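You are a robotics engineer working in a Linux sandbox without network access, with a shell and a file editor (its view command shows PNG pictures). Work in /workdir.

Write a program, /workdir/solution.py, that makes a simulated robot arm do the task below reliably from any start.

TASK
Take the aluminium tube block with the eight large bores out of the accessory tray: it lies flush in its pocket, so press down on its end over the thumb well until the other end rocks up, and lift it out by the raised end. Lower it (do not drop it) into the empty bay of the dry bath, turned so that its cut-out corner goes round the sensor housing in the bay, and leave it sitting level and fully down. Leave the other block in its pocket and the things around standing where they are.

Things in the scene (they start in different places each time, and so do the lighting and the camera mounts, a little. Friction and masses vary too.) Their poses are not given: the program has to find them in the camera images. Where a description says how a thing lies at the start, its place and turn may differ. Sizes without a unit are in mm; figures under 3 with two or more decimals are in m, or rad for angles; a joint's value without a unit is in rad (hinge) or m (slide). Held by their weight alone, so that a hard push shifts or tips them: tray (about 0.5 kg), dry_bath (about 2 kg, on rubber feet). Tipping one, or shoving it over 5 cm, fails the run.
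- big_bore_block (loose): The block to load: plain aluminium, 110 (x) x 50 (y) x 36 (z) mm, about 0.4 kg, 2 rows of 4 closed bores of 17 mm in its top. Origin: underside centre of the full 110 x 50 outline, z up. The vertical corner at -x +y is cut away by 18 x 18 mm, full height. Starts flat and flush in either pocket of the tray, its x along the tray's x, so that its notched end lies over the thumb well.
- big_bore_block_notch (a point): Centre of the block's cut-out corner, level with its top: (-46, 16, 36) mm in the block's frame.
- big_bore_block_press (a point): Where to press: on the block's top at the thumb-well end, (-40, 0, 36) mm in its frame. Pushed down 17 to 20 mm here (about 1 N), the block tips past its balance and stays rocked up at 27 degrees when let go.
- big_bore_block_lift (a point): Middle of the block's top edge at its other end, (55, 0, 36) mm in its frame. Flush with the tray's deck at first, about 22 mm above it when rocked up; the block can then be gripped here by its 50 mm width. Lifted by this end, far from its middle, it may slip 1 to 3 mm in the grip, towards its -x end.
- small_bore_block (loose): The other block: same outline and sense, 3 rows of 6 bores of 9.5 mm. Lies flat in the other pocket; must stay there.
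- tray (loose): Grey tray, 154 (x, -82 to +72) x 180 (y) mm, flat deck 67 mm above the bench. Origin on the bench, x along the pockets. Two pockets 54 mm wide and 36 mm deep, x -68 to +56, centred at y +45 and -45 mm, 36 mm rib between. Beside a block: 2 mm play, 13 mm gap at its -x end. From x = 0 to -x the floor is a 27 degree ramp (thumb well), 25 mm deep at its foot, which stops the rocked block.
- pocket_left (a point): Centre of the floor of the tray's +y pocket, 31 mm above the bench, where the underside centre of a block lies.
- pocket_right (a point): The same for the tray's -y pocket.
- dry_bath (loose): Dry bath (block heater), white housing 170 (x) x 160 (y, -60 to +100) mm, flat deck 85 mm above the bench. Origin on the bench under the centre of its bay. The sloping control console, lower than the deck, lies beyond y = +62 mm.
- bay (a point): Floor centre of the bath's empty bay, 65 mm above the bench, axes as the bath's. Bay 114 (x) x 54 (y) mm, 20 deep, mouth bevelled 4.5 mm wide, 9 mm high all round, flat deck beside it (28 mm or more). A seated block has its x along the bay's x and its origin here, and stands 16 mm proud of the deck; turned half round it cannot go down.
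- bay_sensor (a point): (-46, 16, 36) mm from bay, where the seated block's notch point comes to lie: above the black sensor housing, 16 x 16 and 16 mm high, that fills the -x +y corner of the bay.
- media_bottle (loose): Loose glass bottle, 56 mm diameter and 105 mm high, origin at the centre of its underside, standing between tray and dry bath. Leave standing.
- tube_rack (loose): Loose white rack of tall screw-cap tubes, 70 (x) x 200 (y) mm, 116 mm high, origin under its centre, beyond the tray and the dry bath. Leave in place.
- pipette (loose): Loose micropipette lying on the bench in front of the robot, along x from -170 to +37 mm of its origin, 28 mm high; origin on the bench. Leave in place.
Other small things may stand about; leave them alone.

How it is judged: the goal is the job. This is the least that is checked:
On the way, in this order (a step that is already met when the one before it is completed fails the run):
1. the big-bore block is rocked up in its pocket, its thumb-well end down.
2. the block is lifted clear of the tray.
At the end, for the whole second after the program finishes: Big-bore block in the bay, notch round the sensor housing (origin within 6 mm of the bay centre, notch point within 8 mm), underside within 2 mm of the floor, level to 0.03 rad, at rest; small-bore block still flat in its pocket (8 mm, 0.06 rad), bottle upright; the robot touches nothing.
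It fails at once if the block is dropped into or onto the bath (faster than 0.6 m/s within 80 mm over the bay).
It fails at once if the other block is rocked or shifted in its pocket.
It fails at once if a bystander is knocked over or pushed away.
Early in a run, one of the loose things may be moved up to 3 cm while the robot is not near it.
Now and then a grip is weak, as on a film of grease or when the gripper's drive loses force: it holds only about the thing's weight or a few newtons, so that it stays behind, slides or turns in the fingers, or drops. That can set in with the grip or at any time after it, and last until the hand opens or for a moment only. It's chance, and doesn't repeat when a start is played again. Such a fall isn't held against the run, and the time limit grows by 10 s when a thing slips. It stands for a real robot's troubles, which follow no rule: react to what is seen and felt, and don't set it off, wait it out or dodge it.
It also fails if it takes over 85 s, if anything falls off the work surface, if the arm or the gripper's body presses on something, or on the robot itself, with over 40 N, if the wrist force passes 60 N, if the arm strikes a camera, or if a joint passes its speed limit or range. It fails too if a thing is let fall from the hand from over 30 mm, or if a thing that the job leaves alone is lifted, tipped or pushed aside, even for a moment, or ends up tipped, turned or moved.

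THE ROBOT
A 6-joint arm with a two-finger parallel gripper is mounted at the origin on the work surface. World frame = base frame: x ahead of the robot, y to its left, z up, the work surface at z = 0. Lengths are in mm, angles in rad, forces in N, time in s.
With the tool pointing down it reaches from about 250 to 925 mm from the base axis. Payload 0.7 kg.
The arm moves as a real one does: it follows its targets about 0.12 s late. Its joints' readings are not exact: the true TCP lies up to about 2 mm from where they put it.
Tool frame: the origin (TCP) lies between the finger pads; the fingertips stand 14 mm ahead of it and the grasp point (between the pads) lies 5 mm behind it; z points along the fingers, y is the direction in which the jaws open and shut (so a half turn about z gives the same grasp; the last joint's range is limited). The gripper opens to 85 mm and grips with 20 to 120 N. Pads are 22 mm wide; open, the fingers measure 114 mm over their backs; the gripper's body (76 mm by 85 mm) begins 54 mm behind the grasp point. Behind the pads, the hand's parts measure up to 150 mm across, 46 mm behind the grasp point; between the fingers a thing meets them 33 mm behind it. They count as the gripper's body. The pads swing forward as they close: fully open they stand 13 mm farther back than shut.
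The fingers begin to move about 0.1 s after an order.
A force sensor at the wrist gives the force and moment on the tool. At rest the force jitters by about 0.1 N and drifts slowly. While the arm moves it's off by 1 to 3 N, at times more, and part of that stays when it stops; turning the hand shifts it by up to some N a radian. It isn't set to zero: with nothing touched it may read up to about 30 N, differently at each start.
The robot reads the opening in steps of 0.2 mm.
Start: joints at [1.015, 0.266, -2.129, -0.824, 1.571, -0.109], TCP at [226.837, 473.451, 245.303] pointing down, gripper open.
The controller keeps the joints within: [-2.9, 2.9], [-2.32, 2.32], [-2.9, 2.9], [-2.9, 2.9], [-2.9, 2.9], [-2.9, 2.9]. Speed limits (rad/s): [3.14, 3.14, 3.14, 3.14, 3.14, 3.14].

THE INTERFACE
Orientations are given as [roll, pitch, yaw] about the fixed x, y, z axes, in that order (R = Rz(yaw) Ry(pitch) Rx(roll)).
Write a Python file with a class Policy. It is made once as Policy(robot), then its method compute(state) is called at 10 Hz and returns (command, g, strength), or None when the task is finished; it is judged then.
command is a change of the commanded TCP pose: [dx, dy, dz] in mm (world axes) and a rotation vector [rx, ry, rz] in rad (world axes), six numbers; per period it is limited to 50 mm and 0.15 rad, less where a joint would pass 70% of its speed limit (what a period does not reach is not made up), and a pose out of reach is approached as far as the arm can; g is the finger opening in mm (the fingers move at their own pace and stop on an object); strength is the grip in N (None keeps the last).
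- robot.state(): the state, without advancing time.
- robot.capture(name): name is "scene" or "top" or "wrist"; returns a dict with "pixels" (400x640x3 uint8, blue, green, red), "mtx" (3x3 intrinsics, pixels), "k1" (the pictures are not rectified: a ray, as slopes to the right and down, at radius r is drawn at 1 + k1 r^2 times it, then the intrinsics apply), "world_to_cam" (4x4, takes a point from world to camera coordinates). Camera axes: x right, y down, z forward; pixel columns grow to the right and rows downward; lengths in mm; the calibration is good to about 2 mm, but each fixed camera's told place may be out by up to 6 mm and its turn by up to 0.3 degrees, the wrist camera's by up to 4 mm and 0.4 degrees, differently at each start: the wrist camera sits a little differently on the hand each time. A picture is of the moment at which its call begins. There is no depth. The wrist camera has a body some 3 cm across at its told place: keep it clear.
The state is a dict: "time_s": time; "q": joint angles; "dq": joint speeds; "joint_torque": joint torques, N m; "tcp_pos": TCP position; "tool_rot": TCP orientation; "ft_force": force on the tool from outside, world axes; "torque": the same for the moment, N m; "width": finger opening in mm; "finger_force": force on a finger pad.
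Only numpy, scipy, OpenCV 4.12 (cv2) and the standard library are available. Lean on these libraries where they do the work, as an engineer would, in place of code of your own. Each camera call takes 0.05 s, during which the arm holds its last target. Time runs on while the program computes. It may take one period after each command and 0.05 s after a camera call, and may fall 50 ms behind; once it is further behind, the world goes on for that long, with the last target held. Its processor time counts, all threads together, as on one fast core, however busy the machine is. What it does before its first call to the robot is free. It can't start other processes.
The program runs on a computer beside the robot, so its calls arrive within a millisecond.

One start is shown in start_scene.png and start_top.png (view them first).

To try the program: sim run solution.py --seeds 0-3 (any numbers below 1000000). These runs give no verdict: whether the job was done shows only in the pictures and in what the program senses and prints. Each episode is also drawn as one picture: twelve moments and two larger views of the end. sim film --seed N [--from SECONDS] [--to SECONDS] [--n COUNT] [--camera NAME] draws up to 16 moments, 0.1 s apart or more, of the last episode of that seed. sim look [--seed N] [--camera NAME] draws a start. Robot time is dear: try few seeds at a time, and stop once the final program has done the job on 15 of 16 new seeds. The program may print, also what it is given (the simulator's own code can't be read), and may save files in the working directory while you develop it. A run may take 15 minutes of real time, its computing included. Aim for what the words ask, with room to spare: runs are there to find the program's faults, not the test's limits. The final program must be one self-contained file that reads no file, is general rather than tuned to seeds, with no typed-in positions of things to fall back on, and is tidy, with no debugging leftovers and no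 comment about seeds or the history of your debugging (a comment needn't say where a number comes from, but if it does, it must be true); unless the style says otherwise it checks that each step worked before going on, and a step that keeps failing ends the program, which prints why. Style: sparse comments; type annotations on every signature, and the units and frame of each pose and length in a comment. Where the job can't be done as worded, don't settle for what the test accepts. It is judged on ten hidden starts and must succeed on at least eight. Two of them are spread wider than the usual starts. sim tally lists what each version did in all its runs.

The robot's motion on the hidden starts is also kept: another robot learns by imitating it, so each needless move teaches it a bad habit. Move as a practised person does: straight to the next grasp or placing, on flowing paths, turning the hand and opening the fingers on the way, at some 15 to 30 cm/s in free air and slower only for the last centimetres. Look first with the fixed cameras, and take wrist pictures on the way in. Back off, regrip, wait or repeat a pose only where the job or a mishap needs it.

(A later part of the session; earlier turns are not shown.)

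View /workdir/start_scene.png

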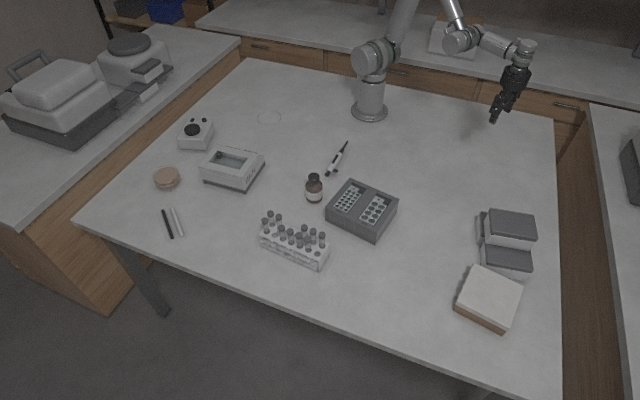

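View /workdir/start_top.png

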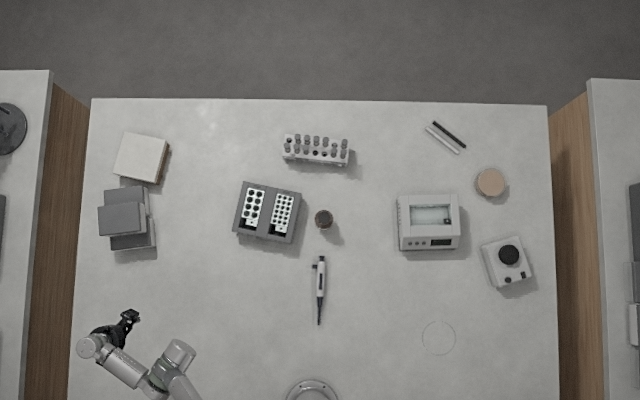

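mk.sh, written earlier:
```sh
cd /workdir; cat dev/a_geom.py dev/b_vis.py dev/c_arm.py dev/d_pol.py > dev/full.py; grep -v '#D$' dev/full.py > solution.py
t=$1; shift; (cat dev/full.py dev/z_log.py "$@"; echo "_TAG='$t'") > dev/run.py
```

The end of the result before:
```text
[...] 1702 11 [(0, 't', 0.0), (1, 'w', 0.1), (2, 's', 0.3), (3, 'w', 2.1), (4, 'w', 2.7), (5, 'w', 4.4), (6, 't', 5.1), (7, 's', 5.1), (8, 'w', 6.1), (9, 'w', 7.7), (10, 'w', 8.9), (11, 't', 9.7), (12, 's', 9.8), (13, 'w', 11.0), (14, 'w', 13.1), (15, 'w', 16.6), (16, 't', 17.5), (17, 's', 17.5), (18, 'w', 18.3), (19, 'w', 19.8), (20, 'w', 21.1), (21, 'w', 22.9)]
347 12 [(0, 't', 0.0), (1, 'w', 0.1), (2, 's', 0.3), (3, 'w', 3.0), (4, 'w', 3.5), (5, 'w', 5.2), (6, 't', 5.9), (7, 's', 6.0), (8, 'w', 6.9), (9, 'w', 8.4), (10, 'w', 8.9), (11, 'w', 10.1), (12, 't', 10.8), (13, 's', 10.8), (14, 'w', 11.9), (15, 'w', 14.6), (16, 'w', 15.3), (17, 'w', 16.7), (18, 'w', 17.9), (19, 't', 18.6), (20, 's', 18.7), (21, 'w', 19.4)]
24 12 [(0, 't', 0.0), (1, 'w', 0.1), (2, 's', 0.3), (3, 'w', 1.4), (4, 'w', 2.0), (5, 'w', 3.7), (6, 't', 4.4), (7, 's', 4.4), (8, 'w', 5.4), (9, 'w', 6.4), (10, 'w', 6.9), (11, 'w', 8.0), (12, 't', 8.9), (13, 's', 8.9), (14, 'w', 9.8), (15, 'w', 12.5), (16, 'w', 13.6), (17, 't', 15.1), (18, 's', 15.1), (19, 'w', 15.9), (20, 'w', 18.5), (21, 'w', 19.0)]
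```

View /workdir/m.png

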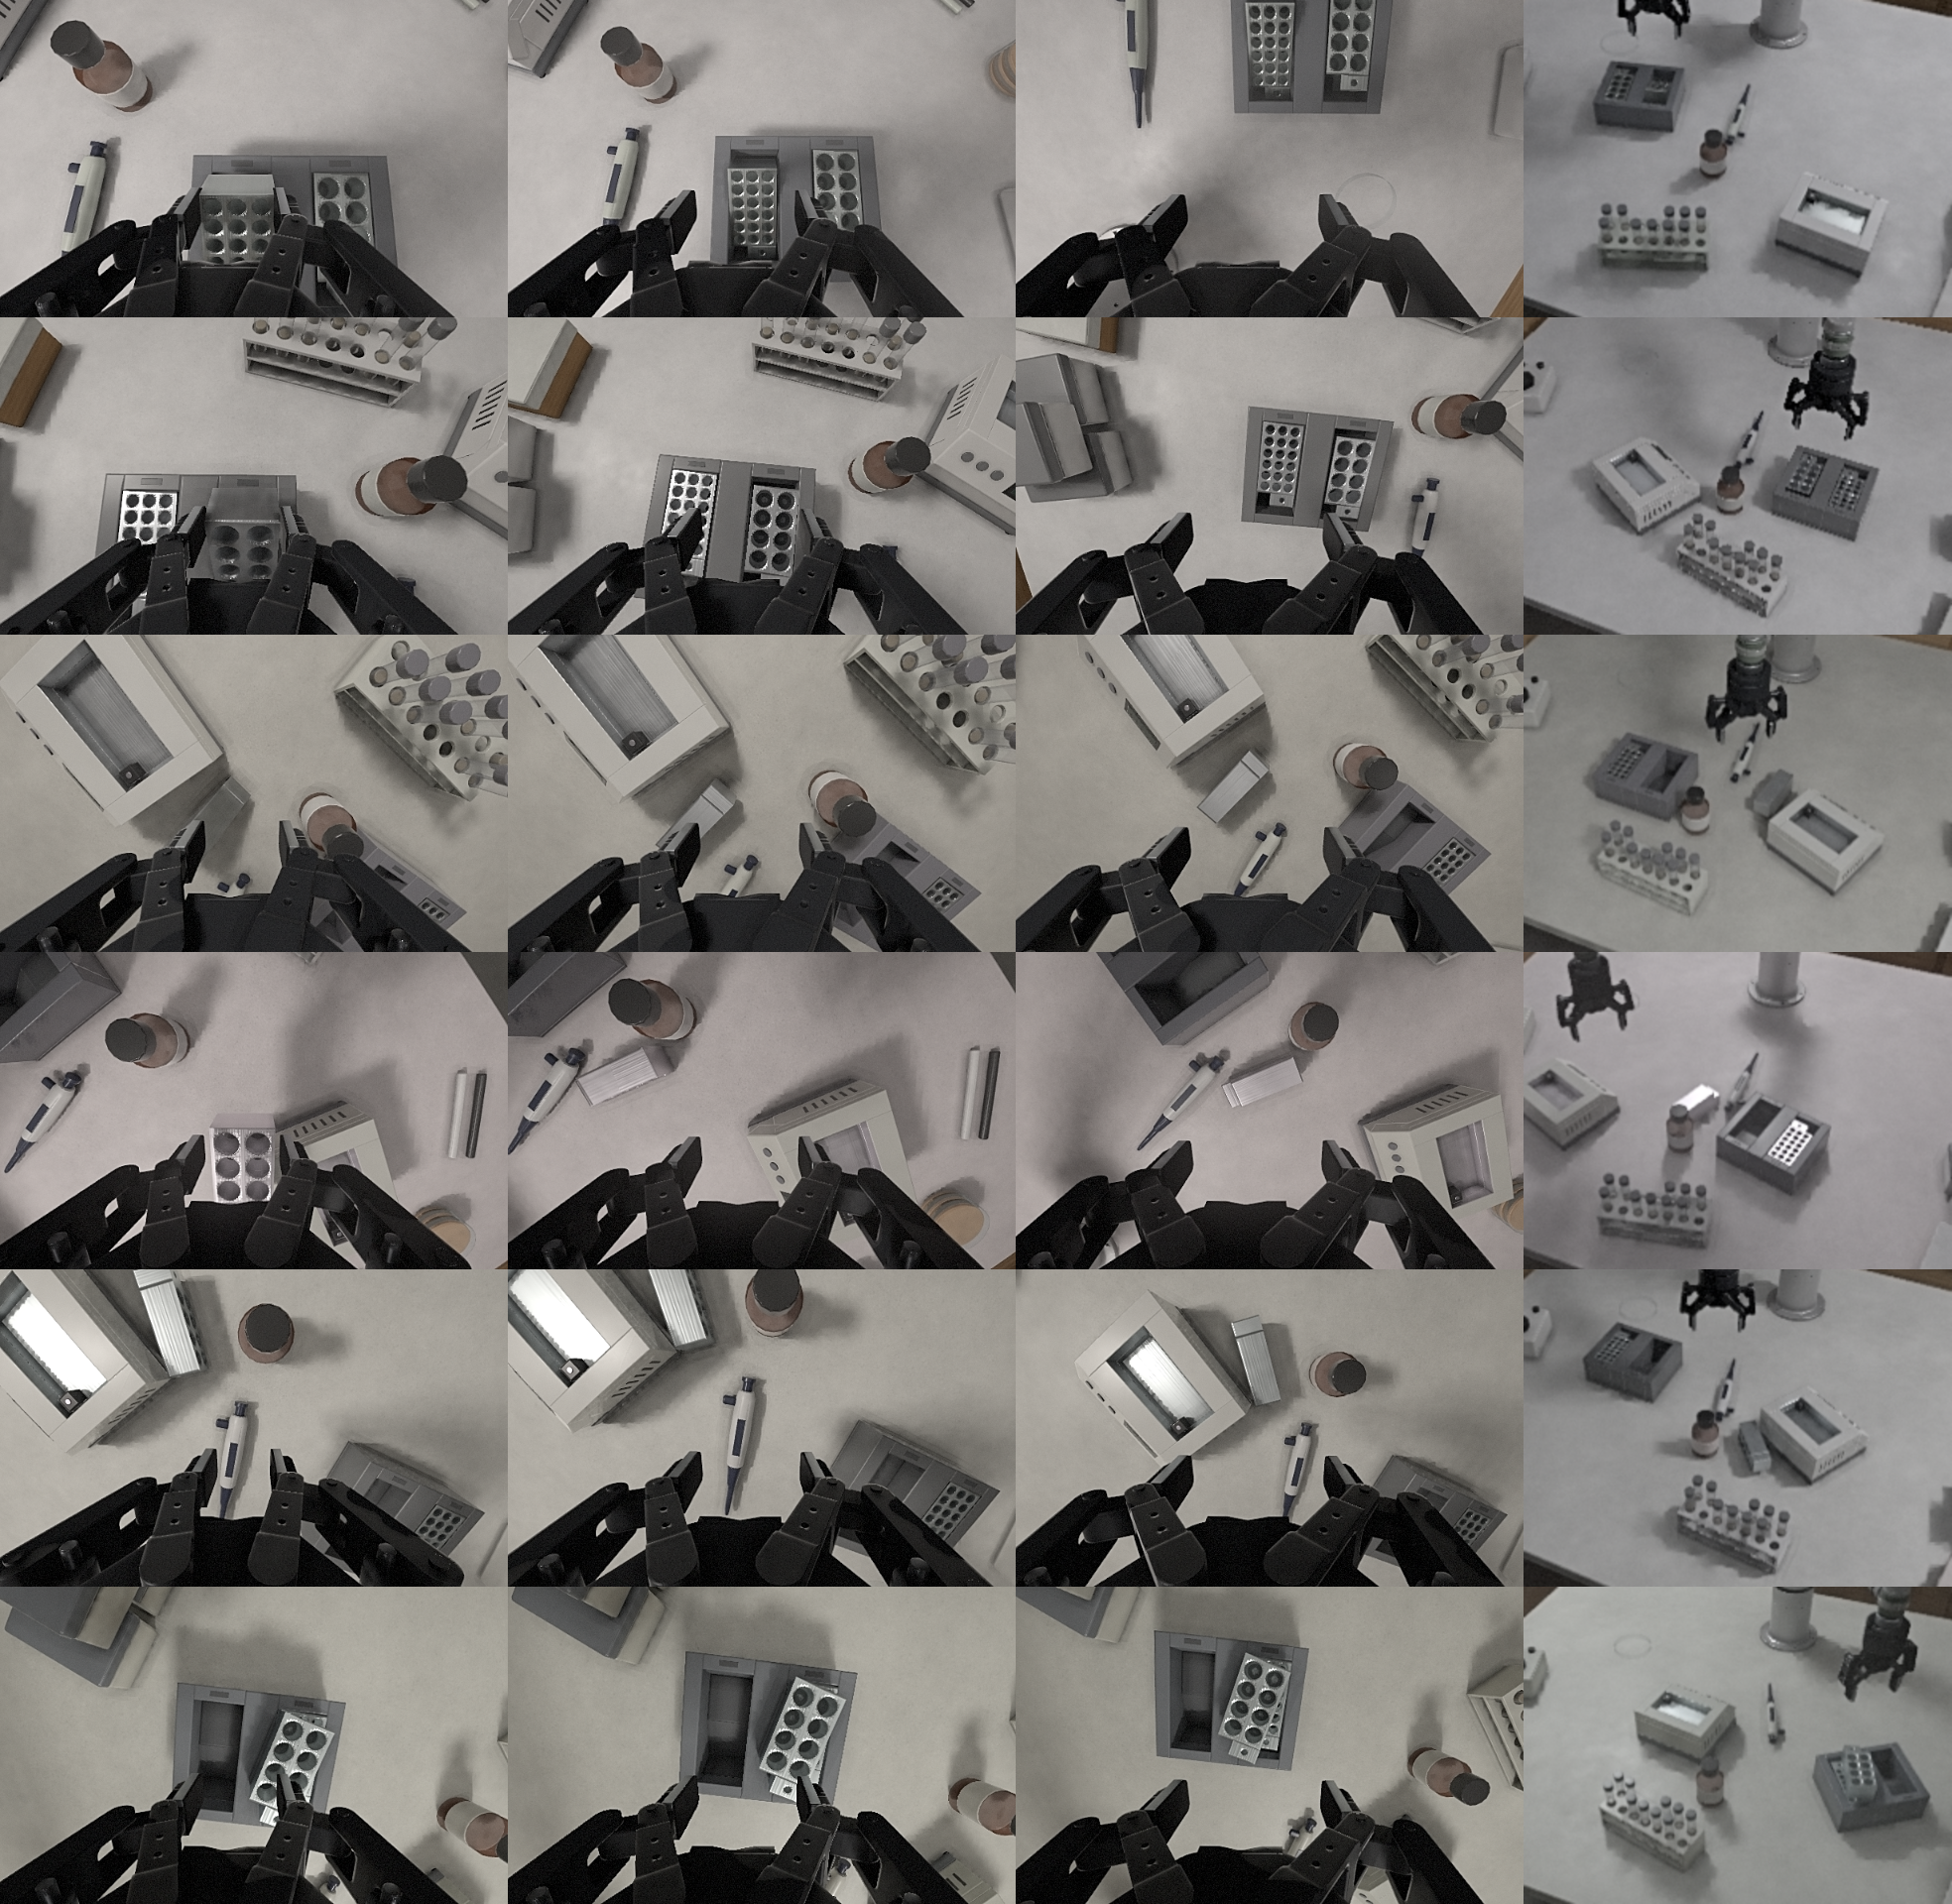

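```bash
cd /workdir; cat > dev/t6.py <<'E'
exec(open('dev/lib.py').read())
cv2.setNumThreads(1)
rng=np.random.default_rng(0);bad=0;N=0;SH=[];E=[];TT=[];BS=[];bb=0;bn=0;BE=[]
for f in sorted(glob.glob('data/run_*')):
    L=load(f);v=wv(L,0);(T,s),y=max(((match(v,x,TRAY_EDGES),y) for y,x in TRAY_DRAWINGS.items()),key=lambda e:e[0][1])
    P=L['pics'];j=[i for i,p in enumerate(P) if p[0]=='top'][1];W=[i for i in range(2,j) if P[i][0]=='wrist']
    ref=search_bench(wv(L,W[-1]),TRAY_EDGES,T,45)[0]
    for i in W:
        w=wv(L,i)
        for k in range(4):
            t=time.time();r,s=search_bench(w,TRAY_EDGES,ref@pose(*rng.uniform(-27,27,2),yaw=rng.uniform(-.08,.08)),45);e=norm((r-ref)[:2,3]);N+=1;TT.append(time.time()-t)
            if e>2.5: bad+=1;print(f,i,six(inv(ref)@r),round(s,2))
            else: SH.append(s);E.append(e)
    if '_b_24' in f or '_a_752' in f or '_e_' in f or '_d_' in f: continue
    B=pose(*(ref-T)[:2,3])@match(wv(L,j),BATH_DRAWING,BATH_EDGES)[0];ref=None
    for i in range(j,len(P))[::-1]:
        st=P[i][1]
        if P[i][0]=='wrist' and st['finger_force']>50 and norm(st['tcp_pos'][:2]-B[:2,3])<90:
            w=wv(L,i);w.hide(apply(H(st)@inv(END_GRIP),BLOCK_CORNERS))
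            if ref is None: ref=search_bench(w,BATH_EDGES,B,6)[0]
            for k in range(6):
                r,s=search_bench(w,BATH_EDGES,ref@pose(*rng.uniform(-10,10,2),yaw=rng.uniform(-.04,.04)),15);e=norm((r-ref)[:2,3]);bn+=1
                if e>2.5: bb+=1;print('bath',f,i,six(inv(ref)@r),round(s,2))
                else: BS.append(s);BE.append(e)
print(bad,N,np.percentile(SH,[0,5,50]),np.percentile(E,[50,95,100]),np.mean(TT));print(bb,bn,np.percentile(BS,[0,5,50]),np.percentile(BE,[50,95,100]))
E
python3 dev/t6.py; python3 - <<'E'
exec(open('dev/lib.py').read())
L=load('data/run_e_226.pkl');a=overlay(wv(L,3),[(TRAY_EDGES,pose(415,-220.1,yaw=np.radians(11.4)),(0,0,255))])[150:650,450:1000]
L=load('data/run_e_56.pkl');b=overlay(wv(L,4),[(TRAY_EDGES,pose(526.5,227.3,yaw=np.radians(2.1)),(0,0,255))])[150:650,250:800]
cv2.imwrite('m.png',cv2.resize(np.hstack([a,b]),None,fx=1.7,fy=1.7))
E
```

View /workdir/m.png

```text
data/run_a_226.pkl 2 [ 6.1  0.2  0.1  0.  -0.  -0.4] 0.76
data/run_b_408.pkl 4 [60.3  0.  -0.   0.   0.   0.1] 0.49
data/run_b_481.pkl 3 [10.8  0.2 -0.2 -0.  -0.  -0.9] 0.8
data/run_b_481.pkl 3 [10.8  0.2 -0.2 -0.  -0.  -1. ] 0.8
data/run_b_56.pkl 3 [-2.6 -0.5 -0.1 -0.   0.  -0.7] 0.92
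data/run_b_56.pkl 3 [-2.6 -0.5 -0.1  0.   0.  -0.7] 0.92
data/run_b_56.pkl 3 [-2.6 -0.5 -0.1 -0.   0.  -0.7] 0.92
data/run_b_56.pkl 3 [-2.6 -0.6 -0.2 -0.   0.  -0.7] 0.92
data/run_b_688.pkl 3 [32.6  0.1 -0.   0.  -0.  -0.1] 0.49
data/run_d_1143.pkl 2 [ 3.7 -1.6 -0.4  0.   0.  -1. ] 0.9
data/run_d_1143.pkl 2 [ 3.4 -1.4 -0.4  0.   0.  -0.8] 0.89
data/run_d_1143.pkl 2 [ 3.7 -1.6 -0.4  0.   0.  -1. ] 0.91
data/run_d_1143.pkl 2 [ 3.6 -1.6 -0.4  0.   0.  -1. ] 0.9
data/run_e_226.pkl 3 [10.3 -0.2  0.1  0.  -0.   0.1] 0.8
data/run_e_226.pkl 3 [ 9.9 -0.3  0.   0.  -0.   0.1] 0.87
data/run_e_226.pkl 3 [10.  -0.2  0.1  0.  -0.   0.1] 0.87
16 340 [0.78 0.85 0.98] [0.31 1.75 2.25] 0.023286717779496136
0 174 [0.69 0.74 0.85] [0.12 0.88 2.02]
```

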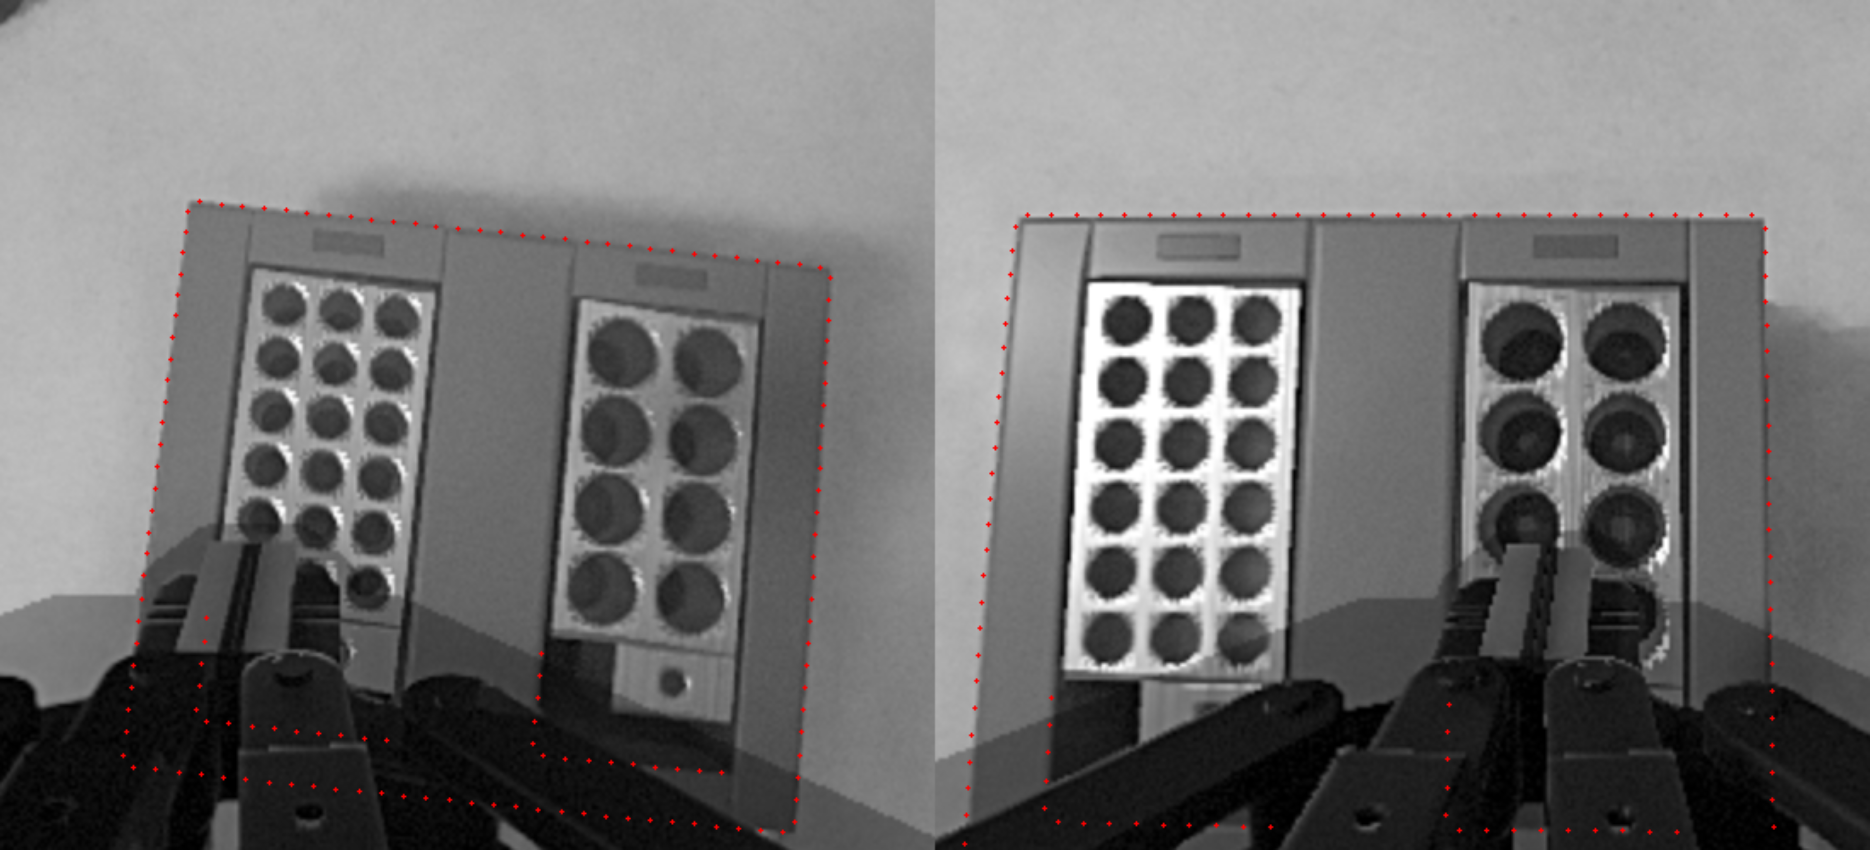

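```bash
cd /workdir; PYTHONPATH=dev python3 - <<'E'
from ed import Ed
e=Ed('dev/b_vis.py')
e.rep('''BATH_EDGES = ''','''# The tray with the small-bore block in it, for each y (mm, tray frame) of the big-bore block's pocket.
LOADED_TRAY_EDGES = {big_y: np.vstack([TRAY_EDGES, rectangle(-37, 55, -big_y - 25, -big_y + 25, 67, 8)]
                                      + [rectangle(61, 67, y - 10, y + 10, 67, 7) for y in (-45, 45)]
                                      + [circle(x, y - big_y, 67, 6, 7) for x, y in SMALL_BORES])
                     for big_y in (-45, 45)}
BATH_EDGES = ''')
e.rep('(5, 5, 0.3, 0.001','(5, 5, 0.5, 0.001')
e.rep('''        model = model[((sight * model[:, 6:9]).sum(1) > 0) | ((sight * model[:, 9:]).sum(1) > 0)]
''','''        facing = np.maximum((sight * model[:, 6:9]).sum(1), (sight * model[:, 9:]).sum(1))
        model = model[facing > 0.2 * norm(sight, axis=1)]
''')
e.rep('(1, 0, -0.1) * 2','(1, 0, 0.1) * 2')
e.rep('view.outline(model[::2], guess)','view.outline(model[::len(model) // 130 + 1], guess)')
e=Ed('dev/t6.py')
e.rep('search_bench(wv(L,W[-1]),TRAY_EDGES','search_bench(wv(L,W[-1]),LOADED_TRAY_EDGES[y]');e.rep('search_bench(w,TRAY_EDGES','search_bench(w,LOADED_TRAY_EDGES[y]')
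e.rep("    ref=search","    if '_e_226' in f: W=W[:-1]\n    o=[search_bench(wv(L,W[0]),LOADED_TRAY_EDGES[k],T,45) for k in(y,-y)];PK.append([evidence(wv(L,W[0]),o[0][0]@pose(0,y,31)),evidence(wv(L,W[0]),o[1][0]@pose(0,-y,31)),o[0][1],o[1][1]])\n    ref=search") if 0 else None
e.rep("\n    ref=search","\n    if '_e_226' in f: W=W[:-1]\n    o=[search_bench(wv(L,W[0]),LOADED_TRAY_EDGES[k],T,45) for k in(y,-y)];PK.append([evidence(wv(L,W[0]),o[0][0]@pose(0,y,31)),evidence(wv(L,W[0]),o[1][0]@pose(0,-y,31)),o[0][1],o[1][1]])\n    ref=search")
e.rep('BE=[]','BE=[];PK=[]');e.s+='print(np.min(PK,0),np.max(PK,0))\n';e.save()
E
sh dev/mk.sh f; python3 dev/t6.py
cat > dev/t7.py <<'E'
exec(open('dev/lib.py').read())
cv2.setNumThreads(1)
def agree(v,b):
    _,p,n=v.outline(BLOCK_EDGES,b);seen=sample(v.open,p[None])[0]
    a=(sample(v.field,p[None])[0]*doubled(n)).sum(1)
    return float(np.clip(a,-.2,.5)@seen/(seen.sum()+15))*2
def cover(now,earlier,b):
    P=apply(b,box(np.linspace(-48,48,7),(-18,0,18),(6,30)));return float(novelty(now,earlier,P[None]).mean())
ims=[]
for k,W,j,spot in((688,[11,14],12,(512,110)),(1702,[10,13],11,(520,-30)),(347,[11,14],12,(570,70)),(24,[11,14],12,(545,280)),(56,[9,12],10,(520,190))):
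    L=load(f'data/run_e_{k}.pkl');v=wv(L,0);(T0,s),y=max(((match(v,x,TRAY_EDGES),y) for y,x in TRAY_DRAWINGS.items()),key=lambda e:e[0][1])
    T=search_bench(wv(L,5),LOADED_TRAY_EDGES[y],T0,45)[0];B=pose(*(T-T0)[:2,3])@match(wv(L,6),BATH_DRAWING,BATH_EDGES)[0];be=Bench(v,T,B)
    V=[wv(L,i) for i in W];t=time.time();R=[]
    for g in block_candidates(V[-1],np.array(spot),be.floor):
        up=abs(g[2,:3]);b,s=fit(V[-1],BLOCK_EDGES,g,np.r_[4-3.7*up,.002+.06*up])
        R.append((agree(V[1],b),agree(V[0],b),s,evidence(V[1],b),cover(wv(L,j+1),[wv(L,2),wv(L,7)],b),b))
    R.sort(key=lambda r:-r[0]-r[1]);print(k,time.time()-t)
    for r in R[:7]:print('  ',np.array(r[:5]),six(r[5]))
    o=overlay(V[1],[(BLOCK_EDGES,R[0][5],(0,0,255))]);c=V[1].project(R[0][5][:3,3])*2;ims.append(cv2.getRectSubPix(o,(400,400),tuple(c)))
cv2.imwrite('m.png',np.hstack(ims))
E
python3 -W ignore dev/t7.py
```

View /workdir/m.png

```text
data/run_b_1143.pkl 2 [ 1.9 -1.8 -0.8  0.   0.  -1.1] 0.83
data/run_b_1143.pkl 2 [ 1.9 -1.9 -0.7  0.   0.  -1.2] 0.83
data/run_b_1143.pkl 2 [ 1.8 -1.9 -0.8  0.   0.  -1.1] 0.83
data/run_b_56.pkl 3 [-2.5 -0.3 -0.7  0.  -0.  -0.7] 0.9
data/run_b_56.pkl 3 [-2.5 -0.3 -0.7  0.  -0.  -0.7] 0.91
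data/run_b_56.pkl 3 [-2.5 -0.3 -0.7  0.  -0.  -0.7] 0.91
data/run_b_56.pkl 3 [-2.5 -0.3 -0.6  0.  -0.  -0.7] 0.91
data/run_d_1143.pkl 2 [ 3.3 -2.2 -1.   0.   0.  -1.2] 0.81
data/run_d_1143.pkl 2 [ 3.1 -2.1 -1.   0.   0.  -1. ] 0.81
data/run_d_1143.pkl 2 [ 3.3 -2.2 -1.   0.   0.  -1.1] 0.8
data/run_d_1143.pkl 2 [ 3.1 -2.1 -1.   0.   0.  -1.1] 0.82
11 336 [0.82 0.89 0.95] [0.22 1.52 2.39] 0.035714911563055854
0 174 [0.69 0.74 0.85] [0.14 0.84 1.98]
[6.56 1.99 0.8  0.68] [8.85 3.01 0.99 0.77]
688 0.8729758262634277
   [0.76 0.6  0.94 4.52 0.5 ] [510.2 120.1  24.9 -90.    0.  168.6]
   [0.76 0.57 0.94 4.51 0.5 ] [503.   84.9  24.9 -90.   -0.  -11.5]
   [0.76 0.46 0.83 4.74 0.5 ] [501.9  85.   24.9  90.    0.  168.3]
   [0.56 0.65 0.71 3.45 0.55] [494.  123.4  25.   90.    0.  -11.7]
   [0.52 0.38 0.73 2.81 0.54] [ 502.    95.4   36.  -180.     0.   -10.3]
   [0.49 0.26 0.74 2.52 0.54] [501.7  95.6  36.  180.   -0.  169.8]
   [0.39 0.35 0.57 2.25 0.59] [517.8  92.1  55.   85.5 -90.  -95.5]
1702 0.49457883834838867
   [0.71 0.58 0.62 3.95 0.92] [519.9 -19.5  24.9  90.   -0.  -23.8]
   [0.61 0.54 0.7  3.08 0.92] [505.3 -51.8  24.9 -90.   -0.  -24.5]
   [0.58 0.51 0.64 3.19 0.75] [522.8 -60.   24.9  90.    0.  156.8]
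   [0.61 0.48 0.75 3.07 0.92] [520.2 -19.1  24.9 -90.    0.  155.5]
   [0.5  0.26 0.51 1.79 0.9 ] [ 514.7  -32.3   36.  -180.     0.   -26.2]
   [0.46 0.28 0.5  1.62 0.89] [ 517.3  -32.1   36.  -180.     0.   155.7]
   [0.28 0.23 0.44 1.05 0.83] [ 558.5  -58.6   55.  -102.    90.    55.8]
347 0.8423738479614258
   [0.72 0.68 0.98 4.12 0.99] [ 552.3   93.6   24.9  -90.    -0.  -142.7]
   [0.75 0.65 0.91 4.7  0.99] [ 574.5   65.4   24.9   90.     0.  -142.7]
   [0.72 0.65 0.98 4.11 0.99] [574.1  65.   24.9 -90.    0.   37.3]
   [0.63 0.58 0.78 3.67 0.98] [537.8  82.7  25.   90.    0.   37. ]
   [0.48 0.37 0.6  2.44 0.26] [ 510.4  122.2   36.   180.     0.  -121.1]
   [0.41 0.34 0.54 1.85 0.97] [545.8  75.6  36.  180.    0.   36.8]
   [0.43 0.26 0.63 2.18 0.  ] [ 519.5  127.1  121.  -180.    -0.  -121.6]
24 0.8864378929138184
   [0.87 0.9  0.95 7.17 0.98] [531.4 283.8  66.8   0.   -0.   18.2]
   [0.8  0.82 0.89 6.46 1.  ] [ 548.6  289.5   66.9   -0.     0.  -161.6]
   [0.45 0.39 0.63 1.78 0.85] [547.4 284.7  55.  -89.2  90.  -65.7]
   [0.47 0.33 0.3  2.1  0.8 ] [ 499.6  339.6  102.9 -180.     0.  -149.6]
   [0.49 0.31 0.73 2.42 0.48] [ 532.9  281.2   25.   -90.     0.  -149.3]
   [0.49 0.31 0.73 2.42 0.48] [551.3 250.2  25.  -90.   -0.   30.6]
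   [0.57 0.21 0.76 3.07 0.54] [ 535.3  268.4   36.  -180.    -0.  -149.1]
56 0.8260781764984131
   [ 0.57 -0.01  0.59  2.88  0.71] [521.2 239.   92.  -90.   -0.  178.4]
   [ 0.56 -0.02  0.59  2.91  0.71] [519.8 202.9  91.9 -90.   -0.   -2.1]
   [0.23 0.28 0.38 0.55 0.73] [539.2 130.6  25.   90.   -0.   92.6]
   [0.38 0.09 0.37 1.95 1.  ] [ 512.   178.3  103.  -180.     0.    -3.3]
   [0.23 0.24 0.3  0.35 0.73] [539.4 129.1  25.   90.   -0.   93.6]
   [ 0.47 -0.02  0.38  2.72  1.  ] [519.5 179.9  66.9   0.   -0.   -6. ]
   [0.28 0.17 0.41 0.91 1.  ] [514.8 204.1  92.   90.    0.   -3.6]
```

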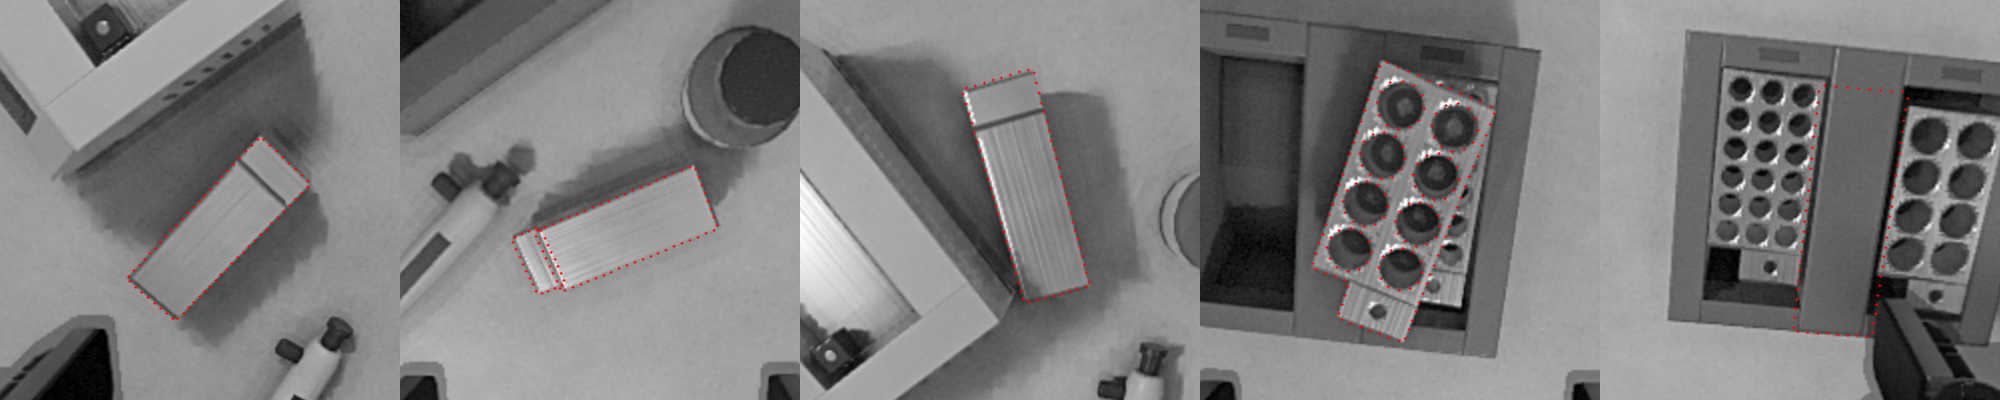

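```bash
cd /workdir; PYTHONPATH=dev python3 - <<'E'
from ed import Ed
e=Ed('dev/b_vis.py')
e.between('def resting','def block_candidates','''def resting(roll: float, pitch: float) -> Array:
    # the block turned by roll and pitch (rad), centred over the origin and touching z = 0; mm, frame of the surface
    turned = pose(roll=roll, pitch=pitch) @ pose(*-BLOCK_CENTRE)
    return pose(z=-apply(turned, BLOCK_CORNERS)[:, 2].min()) @ turned


RESTS = [resting(*np.radians(angles)) for angles in [(0, 0), (0, 90), (0, -90), (90, 0), (-90, 0), (180, 0)]]


def edge_support(view: View, block: Array) -> Array:
    # for each visible edge point of a block pose (mm, world): 1 on a like edge, -1 on a crossing one
    _, pixels, normals = view.outline(BLOCK_EDGES, block)
    support = (sample(view.field, pixels[None])[0] * doubled(normals)).sum(1)
    return support[sample(view.open, pixels[None])[0] > 0]


def agreement(view: View, block: Array) -> float:
    # 0 to 1: how fully the picture bears out a block pose (mm, world)
    support = edge_support(view, block)
    return float(np.clip(2 * support, -0.4, 1).sum() / (len(support) + 15))


def fit_lying(view: View, block: Array) -> Array:
    # refine a block pose (mm, world) in the horizontal plane
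    up = np.abs(block[2, :3])
    return fit(view, BLOCK_EDGES, block, [*(4 - 3.7 * up), *(0.002 + 0.06 * up)], (4, 2.5, 2))[0]


def fit_leaning(view: View, block: Array) -> Array:
    # refine the pose (mm, world) of a block that has its bores up but may lean on something
    steps = [[0, 0, 0, roll, pitch, 0] for roll in (-0.35, 0, 0.35) for pitch in np.linspace(-0.75, 0.75, 7)]
    sight = (view.eye - block[:3, 3]) / norm(view.eye - block[:3, 3])
    shifts = box(range(-9, 10, 3), range(-9, 10, 3), range(-24, 37, 12)) @ [(1, 0, 0), (0, 1, 0), sight]
    return search(view, BLOCK_TOP_EDGES, nudged(block, np.array(steps), 36 * UP), shifts, (4, 4, 4, 0.1, 0.1, 0.1))[0]


def facing(views: Sequence[View], block: Array) -> Array:
    """Choose between a block pose (mm, world) and its half turns, which have the same outline."""
    def fitness(option: Array) -> float:
        return sum((edge_support(view, fit_lying(view, option)) - 0.15).sum() for view in views)

    return max([block, *nudged(block, np.pi * np.eye(6)[3:], BLOCK_CENTRE)], key=fitness)


''')
e.rep('facing = np.maximum','frontal = np.maximum');e.rep('model[facing >','model[frontal >')
e.rep('np.arange(-50, 51)','np.arange(-65, 66)')
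e.rep('for (rest, _), level','for rest, level')
e.between('class Bench','    def floor','''def clutter(image: Array) -> Array:
    # 1 where a picture shows something other than bare bench
    image = image / np.percentile(image, 65)
    busy = (cv2.morphologyEx(image, cv2.MORPH_GRADIENT, np.ones((3, 3))) > 0.15) | (image < 0.55)
    return cv2.morphologyEx(busy.astype(np.uint8), cv2.MORPH_CLOSE, np.ones((7, 7)))


class Bench:
    """A plan of the bench: the tray, the bath and whatever else stands on it."""

    def __init__(self, top: View, scene: View, tray: Array, bath: Array) -> None:
        self.tray, self.bath = tray, bath  # poses: mm, world
        busy = clutter(sample(top.smooth, top.project(PLAN + 50 * UP))) * (self.floor(PLAN, 22) == 0)
        self.room = CELL * cv2.distanceTransform(1 - busy, cv2.DIST_L2, 5)  # mm to the nearest bystander
        self.scene = scene
        self.outlines = cv2.blur(cv2.dilate(clutter(scene.smooth), np.ones((5, 5))).astype(np.float32), (5, 5))

''')
e.between('    def supports','    def risk','')
e.between('        if np.any(points[:, 2] < self.floor(points, 3)',None,'''        if np.any(points[:, 2] < self.floor(points, 4) + 1.5):
            return np.inf
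        crowded = np.clip(1 - sample(self.room, cell_of(points)[None])[0] / 15, 0, 1)
        crowded *= sample(self.outlines, self.scene.project(points)[None])[0]
        return float(crowded @ np.interp(points[:, 2], (20, 45, 116, 125), (0.1, 1, 1, 0)))
''')

e=Ed('dev/d_pol.py')
e.between('BODY = ','def misfit','''BODY = np.vstack([box(range(-42, 43, 21), range(-46, 47, 23), range(-57, -220, -27)),
                  box((48, 68, 88), (-10, 10, 30), (-109, -149))])  # palm, wrist and camera: mm, tool frame
# Ways to set the block down (mm, bench frame), each with the number of grips still needed after it.
# From the slanted ones it settles bores up.
PLACINGS = [(resting(*np.radians([sign * roll, sign * pitch])), grips) for roll, pitch, grips in
            [(0, 0, 1), (0, 18, 1), (45, 0, 1), (0, 90, 2), (90, 0, 2), (180, 0, 3)] for sign in (1, -1)]


def hand_points(width: float) -> Array:
    # points on the outside of the hand at an opening in mm; mm, tool frame
    half, tip = width / 2, tip_reach(width)
    profile = [(11, half, tip), (11, half + 7.5, tip), (7, half + 15, tip - 7), (11, half + 15, tip - 22),
               (19, half + 22, tip - 38), (19, 62, -41), (19, 74, -51), (19, 72, -70), (19, 58, -90)]
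    return np.vstack([BODY] + [box((-x, 0, x), (-y, y), (z,)) for x, y, z in profile])


''')
e.between('    """The most useful way','class Policy','''    """The most useful of the placings for a grip (mm, block frame), and the grips needed after it."""
    points = hand_points(thickness(grip) + 16)
    for rest, grips in PLACINGS:
        if lean_of(rest @ grip) < 0.85 and apply(rest @ grip, points)[:, 2].min() > 4:
            return rest, grips
    return RESTS[0], np.inf


''')
e.between('        for _ in range(9):\n            try:','    def seat','''        for _ in range(7):
            try:
                yield from self.take(block)
                block = yield from self.deliver()
            except Mishap as mishap:
                print(f"Looking for the block: {mishap}.")
                block = yield from self.find_block()
            if self.is_seated(block):
                print("The block is seated in the bay.")
                return
        raise Failure("the block is still not seated after seven tries")

    def take(self, block: Array) -> Steps:
        """Get hold of the block from wherever it lies (mm, world) and start to lift it."""
        tilt, slide = self.lie_of(block)
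        if not (-0.06 < tilt < ROCKED + 0.08 and abs(slide) < 16 and misfit(block, self.pocket(tilt, slide)) < 7):
            yield from self.pick_up(block)
        elif self.grip_room(tilt, slide) < -1.5:
            yield from self.rock(tilt, slide)
            yield from self.draw_out(ROCKED, 0)
        else:
            tilt = ROCKED if tilt > ROCKED - 0.05 else tilt
            yield from self.travel(self.pocket(tilt, -30) @ pose(z=40) @ END_GRIP, READY)
            yield from self.follow()
            yield from self.draw_out(tilt, slide)

    def pocket(self, tilt: float = 0, slide: float = 0) -> Array:
        # the block's pose in its pocket, rocked by tilt (rad) and slid along its own x (mm); mm, world
        return self.bench.tray @ pose(0, self.pocket_y, 31, pitch=-tilt) @ pose(slide)

    def lie_of(self, block: Array) -> tuple[float, float]:
        # tilt (rad) and slide (mm) in the pocket of a block pose (mm, world)
        local = inv(self.pocket()) @ block
        return float(np.arctan2(local[2, 0], local[0, 0])), float(local[:3, 3] @ local[:3, 0])

    @staticmethod
    def grip_room(tilt: float, slide: float) -> float:
        # mm between the fingertips and the tray's deck with END_GRIP, for a tilt (rad) and slide (mm)
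        return float((34 + slide) * np.sin(tilt) + 25 * np.cos(tilt) - 36)

''')
e.rep('except Failure as failure','except (Failure, Mishap) as failure')
e.rep('''                self.bench = Bench(top, self.top_tray, bath)
''','''                scene = View(self.robot.capture("scene"))
                self.bench = Bench(top, scene, self.top_tray, bath)
''')
e.rep('[View(self.robot.capture("scene"))]}','[scene]}')
e.between('    def see_tray','    def see_bath(','''    def see_pockets(self, view: View) -> bool:
        """Find the tray and make sure which pocket holds the big-bore block."""
        trays = {y: search_bench(view, model, self.bench.tray, 45)[0] for y, model in LOADED_TRAY_EDGES.items()}
        scores = {y: agreement(view, fit_lying(view, tray @ pose(0, y, 31))) for y, tray in trays.items()}
        y = max(scores, key=scores.get)
        note("pocket", self.pocket_y, scores[-45], scores[45], trays[y])  #D
        if scores[y] > max(0.45, scores[-y] + 0.12):
            self.bench.tray, self.pocket_y, self.pocket_known = trays[y], y, True
        return self.pocket_known

    def see_tray(self, view: View) -> bool:
        tray, share = search_bench(view, LOADED_TRAY_EDGES[self.pocket_y], self.bench.tray, 36)
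        note("tray", tray, share)  #D
        if share > 0.72:
            self.bench.tray = tray
        return share > 0.72

''')
e.rep('''                self.bath_seen = False
''','')
e.rep('''        self.steps = self.job()
''','''        self.pocket_known = self.bath_seen = False
        self.steps = self.job()
''')
e.between('        if share < 0.68:','            swings','''        score = agreement(view, block)
        if score < 0.3:
''')
e.between('            other, other_share','        self.grip = inv','''            other, _ = search(view, BLOCK_EDGES, swings, slides, (2, 2, 2, 0.01, 0.05, 0.01), 5)
            note("  swing", inv(other) @ hand @ DOWN, agreement(view, other), score)  #D
            if agreement(view, other) > score + 0.25:
                block = other
''')
e.rep('block, share = fit(view, BLOCK_EDGES, expected, slack)','block, _ = fit(view, BLOCK_EDGES, expected, slack)')
e.rep('self.grip @ DOWN, share, self.held','self.grip @ DOWN, score, self.held')
e.between('        homes = [','    def viewpoint','''        lies = [self.pocket(tilt, slide) for tilt in np.linspace(0, ROCKED, 9) for slide in range(-13, 10, 2)]
        play = np.outer(range(-2, 3), self.bench.tray[:3, 1])
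        homes = [search(view, BLOCK_TOP_EDGES, lies, play, (2, 2, 0.3, 0.003, 0.01, 0.03), 1)[0],
                 fit(view, BLOCK_TOP_EDGES, self.seat(), (2, 2, 0.3, 0.003, 0.003, 0.02))[0]]
        note("homes", [agreement(view, home) for home in homes], self.lie_of(homes[0]))  #D
        block, score = best_of([(home, agreement(view, home)) for home in homes])[0]
        if score > 0.45:
            return block
        arm.opening = 85
        arm.aim(self.viewpoint(centre))
        yield from self.follow(-1)
        for spot in self.new_things(centre):
            block = yield from self.inspect(spot)
            if block is not None:
                return block
        raise Failure("the block is nowhere to be seen")

    def inspect(self, spot: Array) -> Steps:
        """Look for the block around a spot (mm, world); return its pose (mm, world) or None."""
        arm = self.arm
        yield from self.travel(self.viewpoint(spot), 85)
        yield from self.follow(-2)
        views = [self.wrist_view()]
        guesses = block_candidates(views[0], spot, self.bench.floor)
        options = [(fit_lying(views[0], guess), 1.0) for guess in guesses]
        options += [(fit_leaning(views[0], guess), 0.9) for guess in guesses if guess[2, 2] > 0.9]
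        block, score = best_of([(option, trust * agreement(views[0], option)) for option, trust in options])[0]
        note("inspect", spot, block, score)  #D
        if score > 0.5 and (block[2, 2] < 0.98 or score < 0.7):
            # Plain faces and leans take a second view, from the side.
            side = block[:2, 2 if abs(block[2, 2]) < 0.5 else 1]
            arm.aim(pose(*-120 * np.copysign(1, side @ arm.goal[:2, 0]) * side, -40) @ arm.goal)
            yield from self.follow(-2)
            views.append(self.wrist_view())
            block, score = best_of([(option, trust * np.mean([agreement(view, option) for view in views]))
                                    for option, trust in options])[0]
            note("inspect2", block, score, facing(views, block))  #D
        return facing(views, block) if score > 0.5 else None

''')
e.between('    def viewpoint','        return next(filter','''    def viewpoint(self, spot: Array) -> Array:
        # TCP pose (mm, world) from which the wrist camera looks down on a spot (mm, world)
        options = [pose(*spot[:2], 215, yaw=yaw_of(self.arm.goal) + turn) @ pose(-40) @ DOWN
                   for turn in (0, -0.8, 0.8, -1.6, 1.6)]
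''')
e.rep('for _ in range(4):\n            spots','for _ in range(3):\n            spots')
e.rep('< 75] = 0','< 110] = 0')
e.between('    def pressing','        arm.aim(pose(z=24) @ self.pressing(0)','''    def pressing(self, tilt: float, slide: float = 0) -> Array:
        # TCP pose with the edge of the shut fingertips on the press point of pocket(tilt, slide); mm, world
        return self.pocket(tilt, slide) @ pose(-40, -2, 36, pitch=tilt - PRESSED) @ pose(11, 0, tip_reach(0)) @ DOWN

    def rock(self, tilt: float, slide: float) -> Steps:
        """Press the thumb-well end down along its own arc, and start for the raised end."""
        # tilt (rad) and slide (mm): how the block lies in its pocket
        arm = self.arm
        yield from self.travel(pose(z=75) @ self.pressing(-0.3), 0)
        for lead in (4, -1, -3):
            yield from self.follow(lead)
            if (self.see_tray if self.pocket_known else self.see_pockets)(self.wrist_view()):
                break
        else:
            raise Failure("the wrist camera does not show the tray with the big-bore block")
        for _ in range(3):
            arm.aim(self.pressing(-0.3), 200)
            yield from self.follow(2)
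            if self.see_tray(self.wrist_view()) and norm((self.pressing(-0.3) - arm.goal)[:3, 3]) < 6:
                break
        else:
            raise Failure("the tray does not stay in one place")
        # A block that has slid towards the thumb well is drawn back as it goes down.
        start = -slide / 2
        for angle, offset, speed in ((tilt - 0.08, slide + start, 65), ((tilt + PRESSED) / 2 - 0.04, 0, 45),
                                     (PRESSED, start, 45)):
            arm.aim(self.pressing(angle, offset), speed, 3)
            if (yield from self.follow(0 if angle == PRESSED else 2, touch=12)):
                break
''')
e.rep('''        start = -slide / 2
''','');e.rep('slide + start, 65','slide / 2, 65');e.rep('(PRESSED, start, 45)','(PRESSED, -slide / 2, 45)')
e.between('    def draw_out','        if not self.bath_seen','''    def draw_out(self, tilt: float, slide: float) -> Steps:
        """Grip the raised end and start to lift the block out."""
        # tilt (rad) and slide (mm): how the block should lie in its pocket
        arm = self.arm
        yield from self.follow(3)
        view = self.wrist_view()
        self.see_tray(view)
        block, _ = fit(view, BLOCK_TOP_EDGES, self.pocket(tilt, slide), (2, 2, 0.05, 0.001, 0.001, 0.02))
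        note("rocked", inv(self.pocket(ROCKED)) @ block, agreement(view, block))  #D
        if agreement(view, block) < 0.33:
            raise Mishap("it did not stay rocked up")
        grip = pose(z=max(0, 1 - self.grip_room(*self.lie_of(block)))) @ END_GRIP
        arm.aim(block @ pose(z=24) @ grip, 130, 3)
        arm.aim(block @ grip, 70, 3, 6)
        if (yield from self.follow(touch=8)) and norm((arm.hand - block @ grip)[:3, 3]) > 4:
            raise Mishap("the fingers could not get down beside it")
''')
e.rep('self.close(END_GRIP)','self.close(grip)')
e.rep('3 * self.bench.risk','self.bench.risk')
e.between('        for _ in range(3):\n            self.grip = grip','        arm.aim(block @ grip @ pose(z=-30), 150)','''        self.grip = grip = self.choose_grip(block)
        yield from self.travel(pose(z=35) @ block @ grip @ pose(z=-30), thickness(grip) + 16)
        yield from self.follow(1)
        view = self.wrist_view()
        closer = fit_lying(view, block)
        note("closer", closer, agreement(view, closer))  #D
        if agreement(view, closer) > 0.4 and misfit(closer, block) < 8:
            block = closer
''')
e.between('            # The next grip leans','        if not options or not np.isfinite(work','''            if reachable(hand) and reachable(pose(z=CLEAR) @ hand):
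                turning = abs((joints(hand) - joints(self.arm.goal))[5])
                options.append((block, -detours[index] / 100 - turning - self.bench.risk(apply(hand, points))))
''')
e.between('        arm.aim(pose(z=45) @ arm.goal @ pose(z=-30), 200)','    def carry','''        if not self.is_seated(block):
            arm.aim(arm.goal @ pose(z=-45), 80)
            yield from self.follow(2)
            block = yield from self.inspect(block[:3, 3])
            if block is None:
                raise Mishap("it is not where it was set down")
            return block
        arm.aim(pose(z=75) @ arm.goal, 200)
        yield from self.follow()
        view = self.wrist_view()
        block, _ = fit(view, BLOCK_TOP_EDGES, block, (2, 2, 2, 0.02, 0.04, 0.02))
        note("placed", inv(self.seat()) @ block, agreement(view, block))  #D
        if agreement(view, block) < 0.35 or not self.is_seated(block):
            raise Mishap("it does not look seated")
        return block

''')
E
sh dev/mk.sh f; cat > dev/t8.py <<'E'
exec(open('dev/lib.py').read())
cv2.setNumThreads(1)
A=[];PK=[];RK=[];PL=[]
for f in sorted(glob.glob('data/run_*')):
    if '_e_226' in f: continue
    L=load(f);P=L['pics'];v=wv(L,0);(T,s),y=max(((match(v,x,TRAY_EDGES),y) for y,x in TRAY_DRAWINGS.items()),key=lambda e:e[0][1])
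    j=[i for i,p in enumerate(P) if p[0]=='top'][1];W=[i for i in range(2,j) if P[i][0]=='wrist']
    w=wv(L,W[0]);PK.append([agreement(w,fit_lying(w,search_bench(w,LOADED_TRAY_EDGES[k],T,45)[0]@pose(0,k,31))) for k in(y,-y)])
    T=search_bench(wv(L,W[-1]),LOADED_TRAY_EDGES[y],T,45)[0]
    RK.append([agreement(wv(L,i),fit(wv(L,i),BLOCK_TOP_EDGES,T@pose(0,y,31,pitch=-ROCKED),(2,2,.05,.001,.001,.02))[0]) for i in(W[-1],W[-2])])
    for i,(n,st,c) in enumerate(P[:11]):
        if n=='wrist' and st['finger_force']>.3 and st['width']>44:
            w=wv(L,i);h=H(st);b,s=fit(w,BLOCK_EDGES,h@inv(pose(1,0,1)@END_GRIP),(2,2,2,.01,.015,.01));a=agreement(w,b)
            sw=[h@pose(z=5,pitch=x)@pose(z=-5)@inv(END_GRIP) for x in np.radians(np.arange(-100,101,5))]
            o,_=search(w,BLOCK_EDGES,sw,box(np.arange(-16,17,2),(0,),np.arange(-12,19,3))@h[:3,:3].T,(2,2,2,.01,.05,.01),5);A.append(a)
            if a<.42:print(f,i,round(st['finger_force']),np.array([a,s,agreement(w,o)]),six(inv(o)@h@DOWN))
    if '_e_56' in f or '_d_56' in f or '_d_688' in f or '_e_24' in f:
        w=wv(L,{'e_56':9,'d_56':7,'d_688':8,'e_24':11}[f[9:-4]]);p0=T@pose(0,y,31)
        b=search(w,BLOCK_TOP_EDGES,[p0@pose(pitch=-t)@pose(s) for t in np.linspace(0,ROCKED,9) for s in range(-13,10,2)],np.outer(range(-2,3),T[:3,1]),(2,2,.3,.003,.01,.03),1)[0];print('home',f,six(inv(p0)@b),agreement(w,b))
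print(np.percentile(A,[5,25,50]),np.min(PK,0),np.max(PK,0),np.min(RK,0),np.max(RK,0))
E
python3 -W ignore dev/t8.py
```

```text
data/run_b_778.pkl 8 123 [0.31 0.46 0.73] [48.4 -0.3 43.3 -0.6  7.1 -0.2]
data/run_b_778.pkl 9 123 [0.32 0.47 0.7 ] [48.2 -0.2 42.9 -0.5  7.4 -0.1]
data/run_b_778.pkl 10 123 [0.27 0.45 0.72] [48.4 -0.3 43.3 -0.5  7.2 -0.1]
home data/run_d_56.pkl [ -2.   -0.2  -0.8  -0.1 -23.4   0.2] 0.7508750325979777
home data/run_d_688.pkl [ -3.   -0.9  -1.1  -0.2 -23.2   0.6] 0.7669933122020599
home data/run_e_24.pkl [-2.  -2.9 -0.  -0.   0.1  0. ] 0.26306437723255494
data/run_e_56.pkl 8 2 [0.24 0.44 0.55] [63.8  0.3 41.   0.5 50.1  0.5]
home data/run_e_56.pkl [  9.3   2.9   1.7   0.2 -10.3  -1.2] 0.31333768615893137
data/run_e_688.pkl 9 2 [0.34 0.49 0.67] [48.7 -0.4 39.6 -0.  10.9  0. ]
[0.34 0.55 0.62] [0.74 0.41] [0.92 0.5 ] [0.67 0.35] [0.83 0.78]
```

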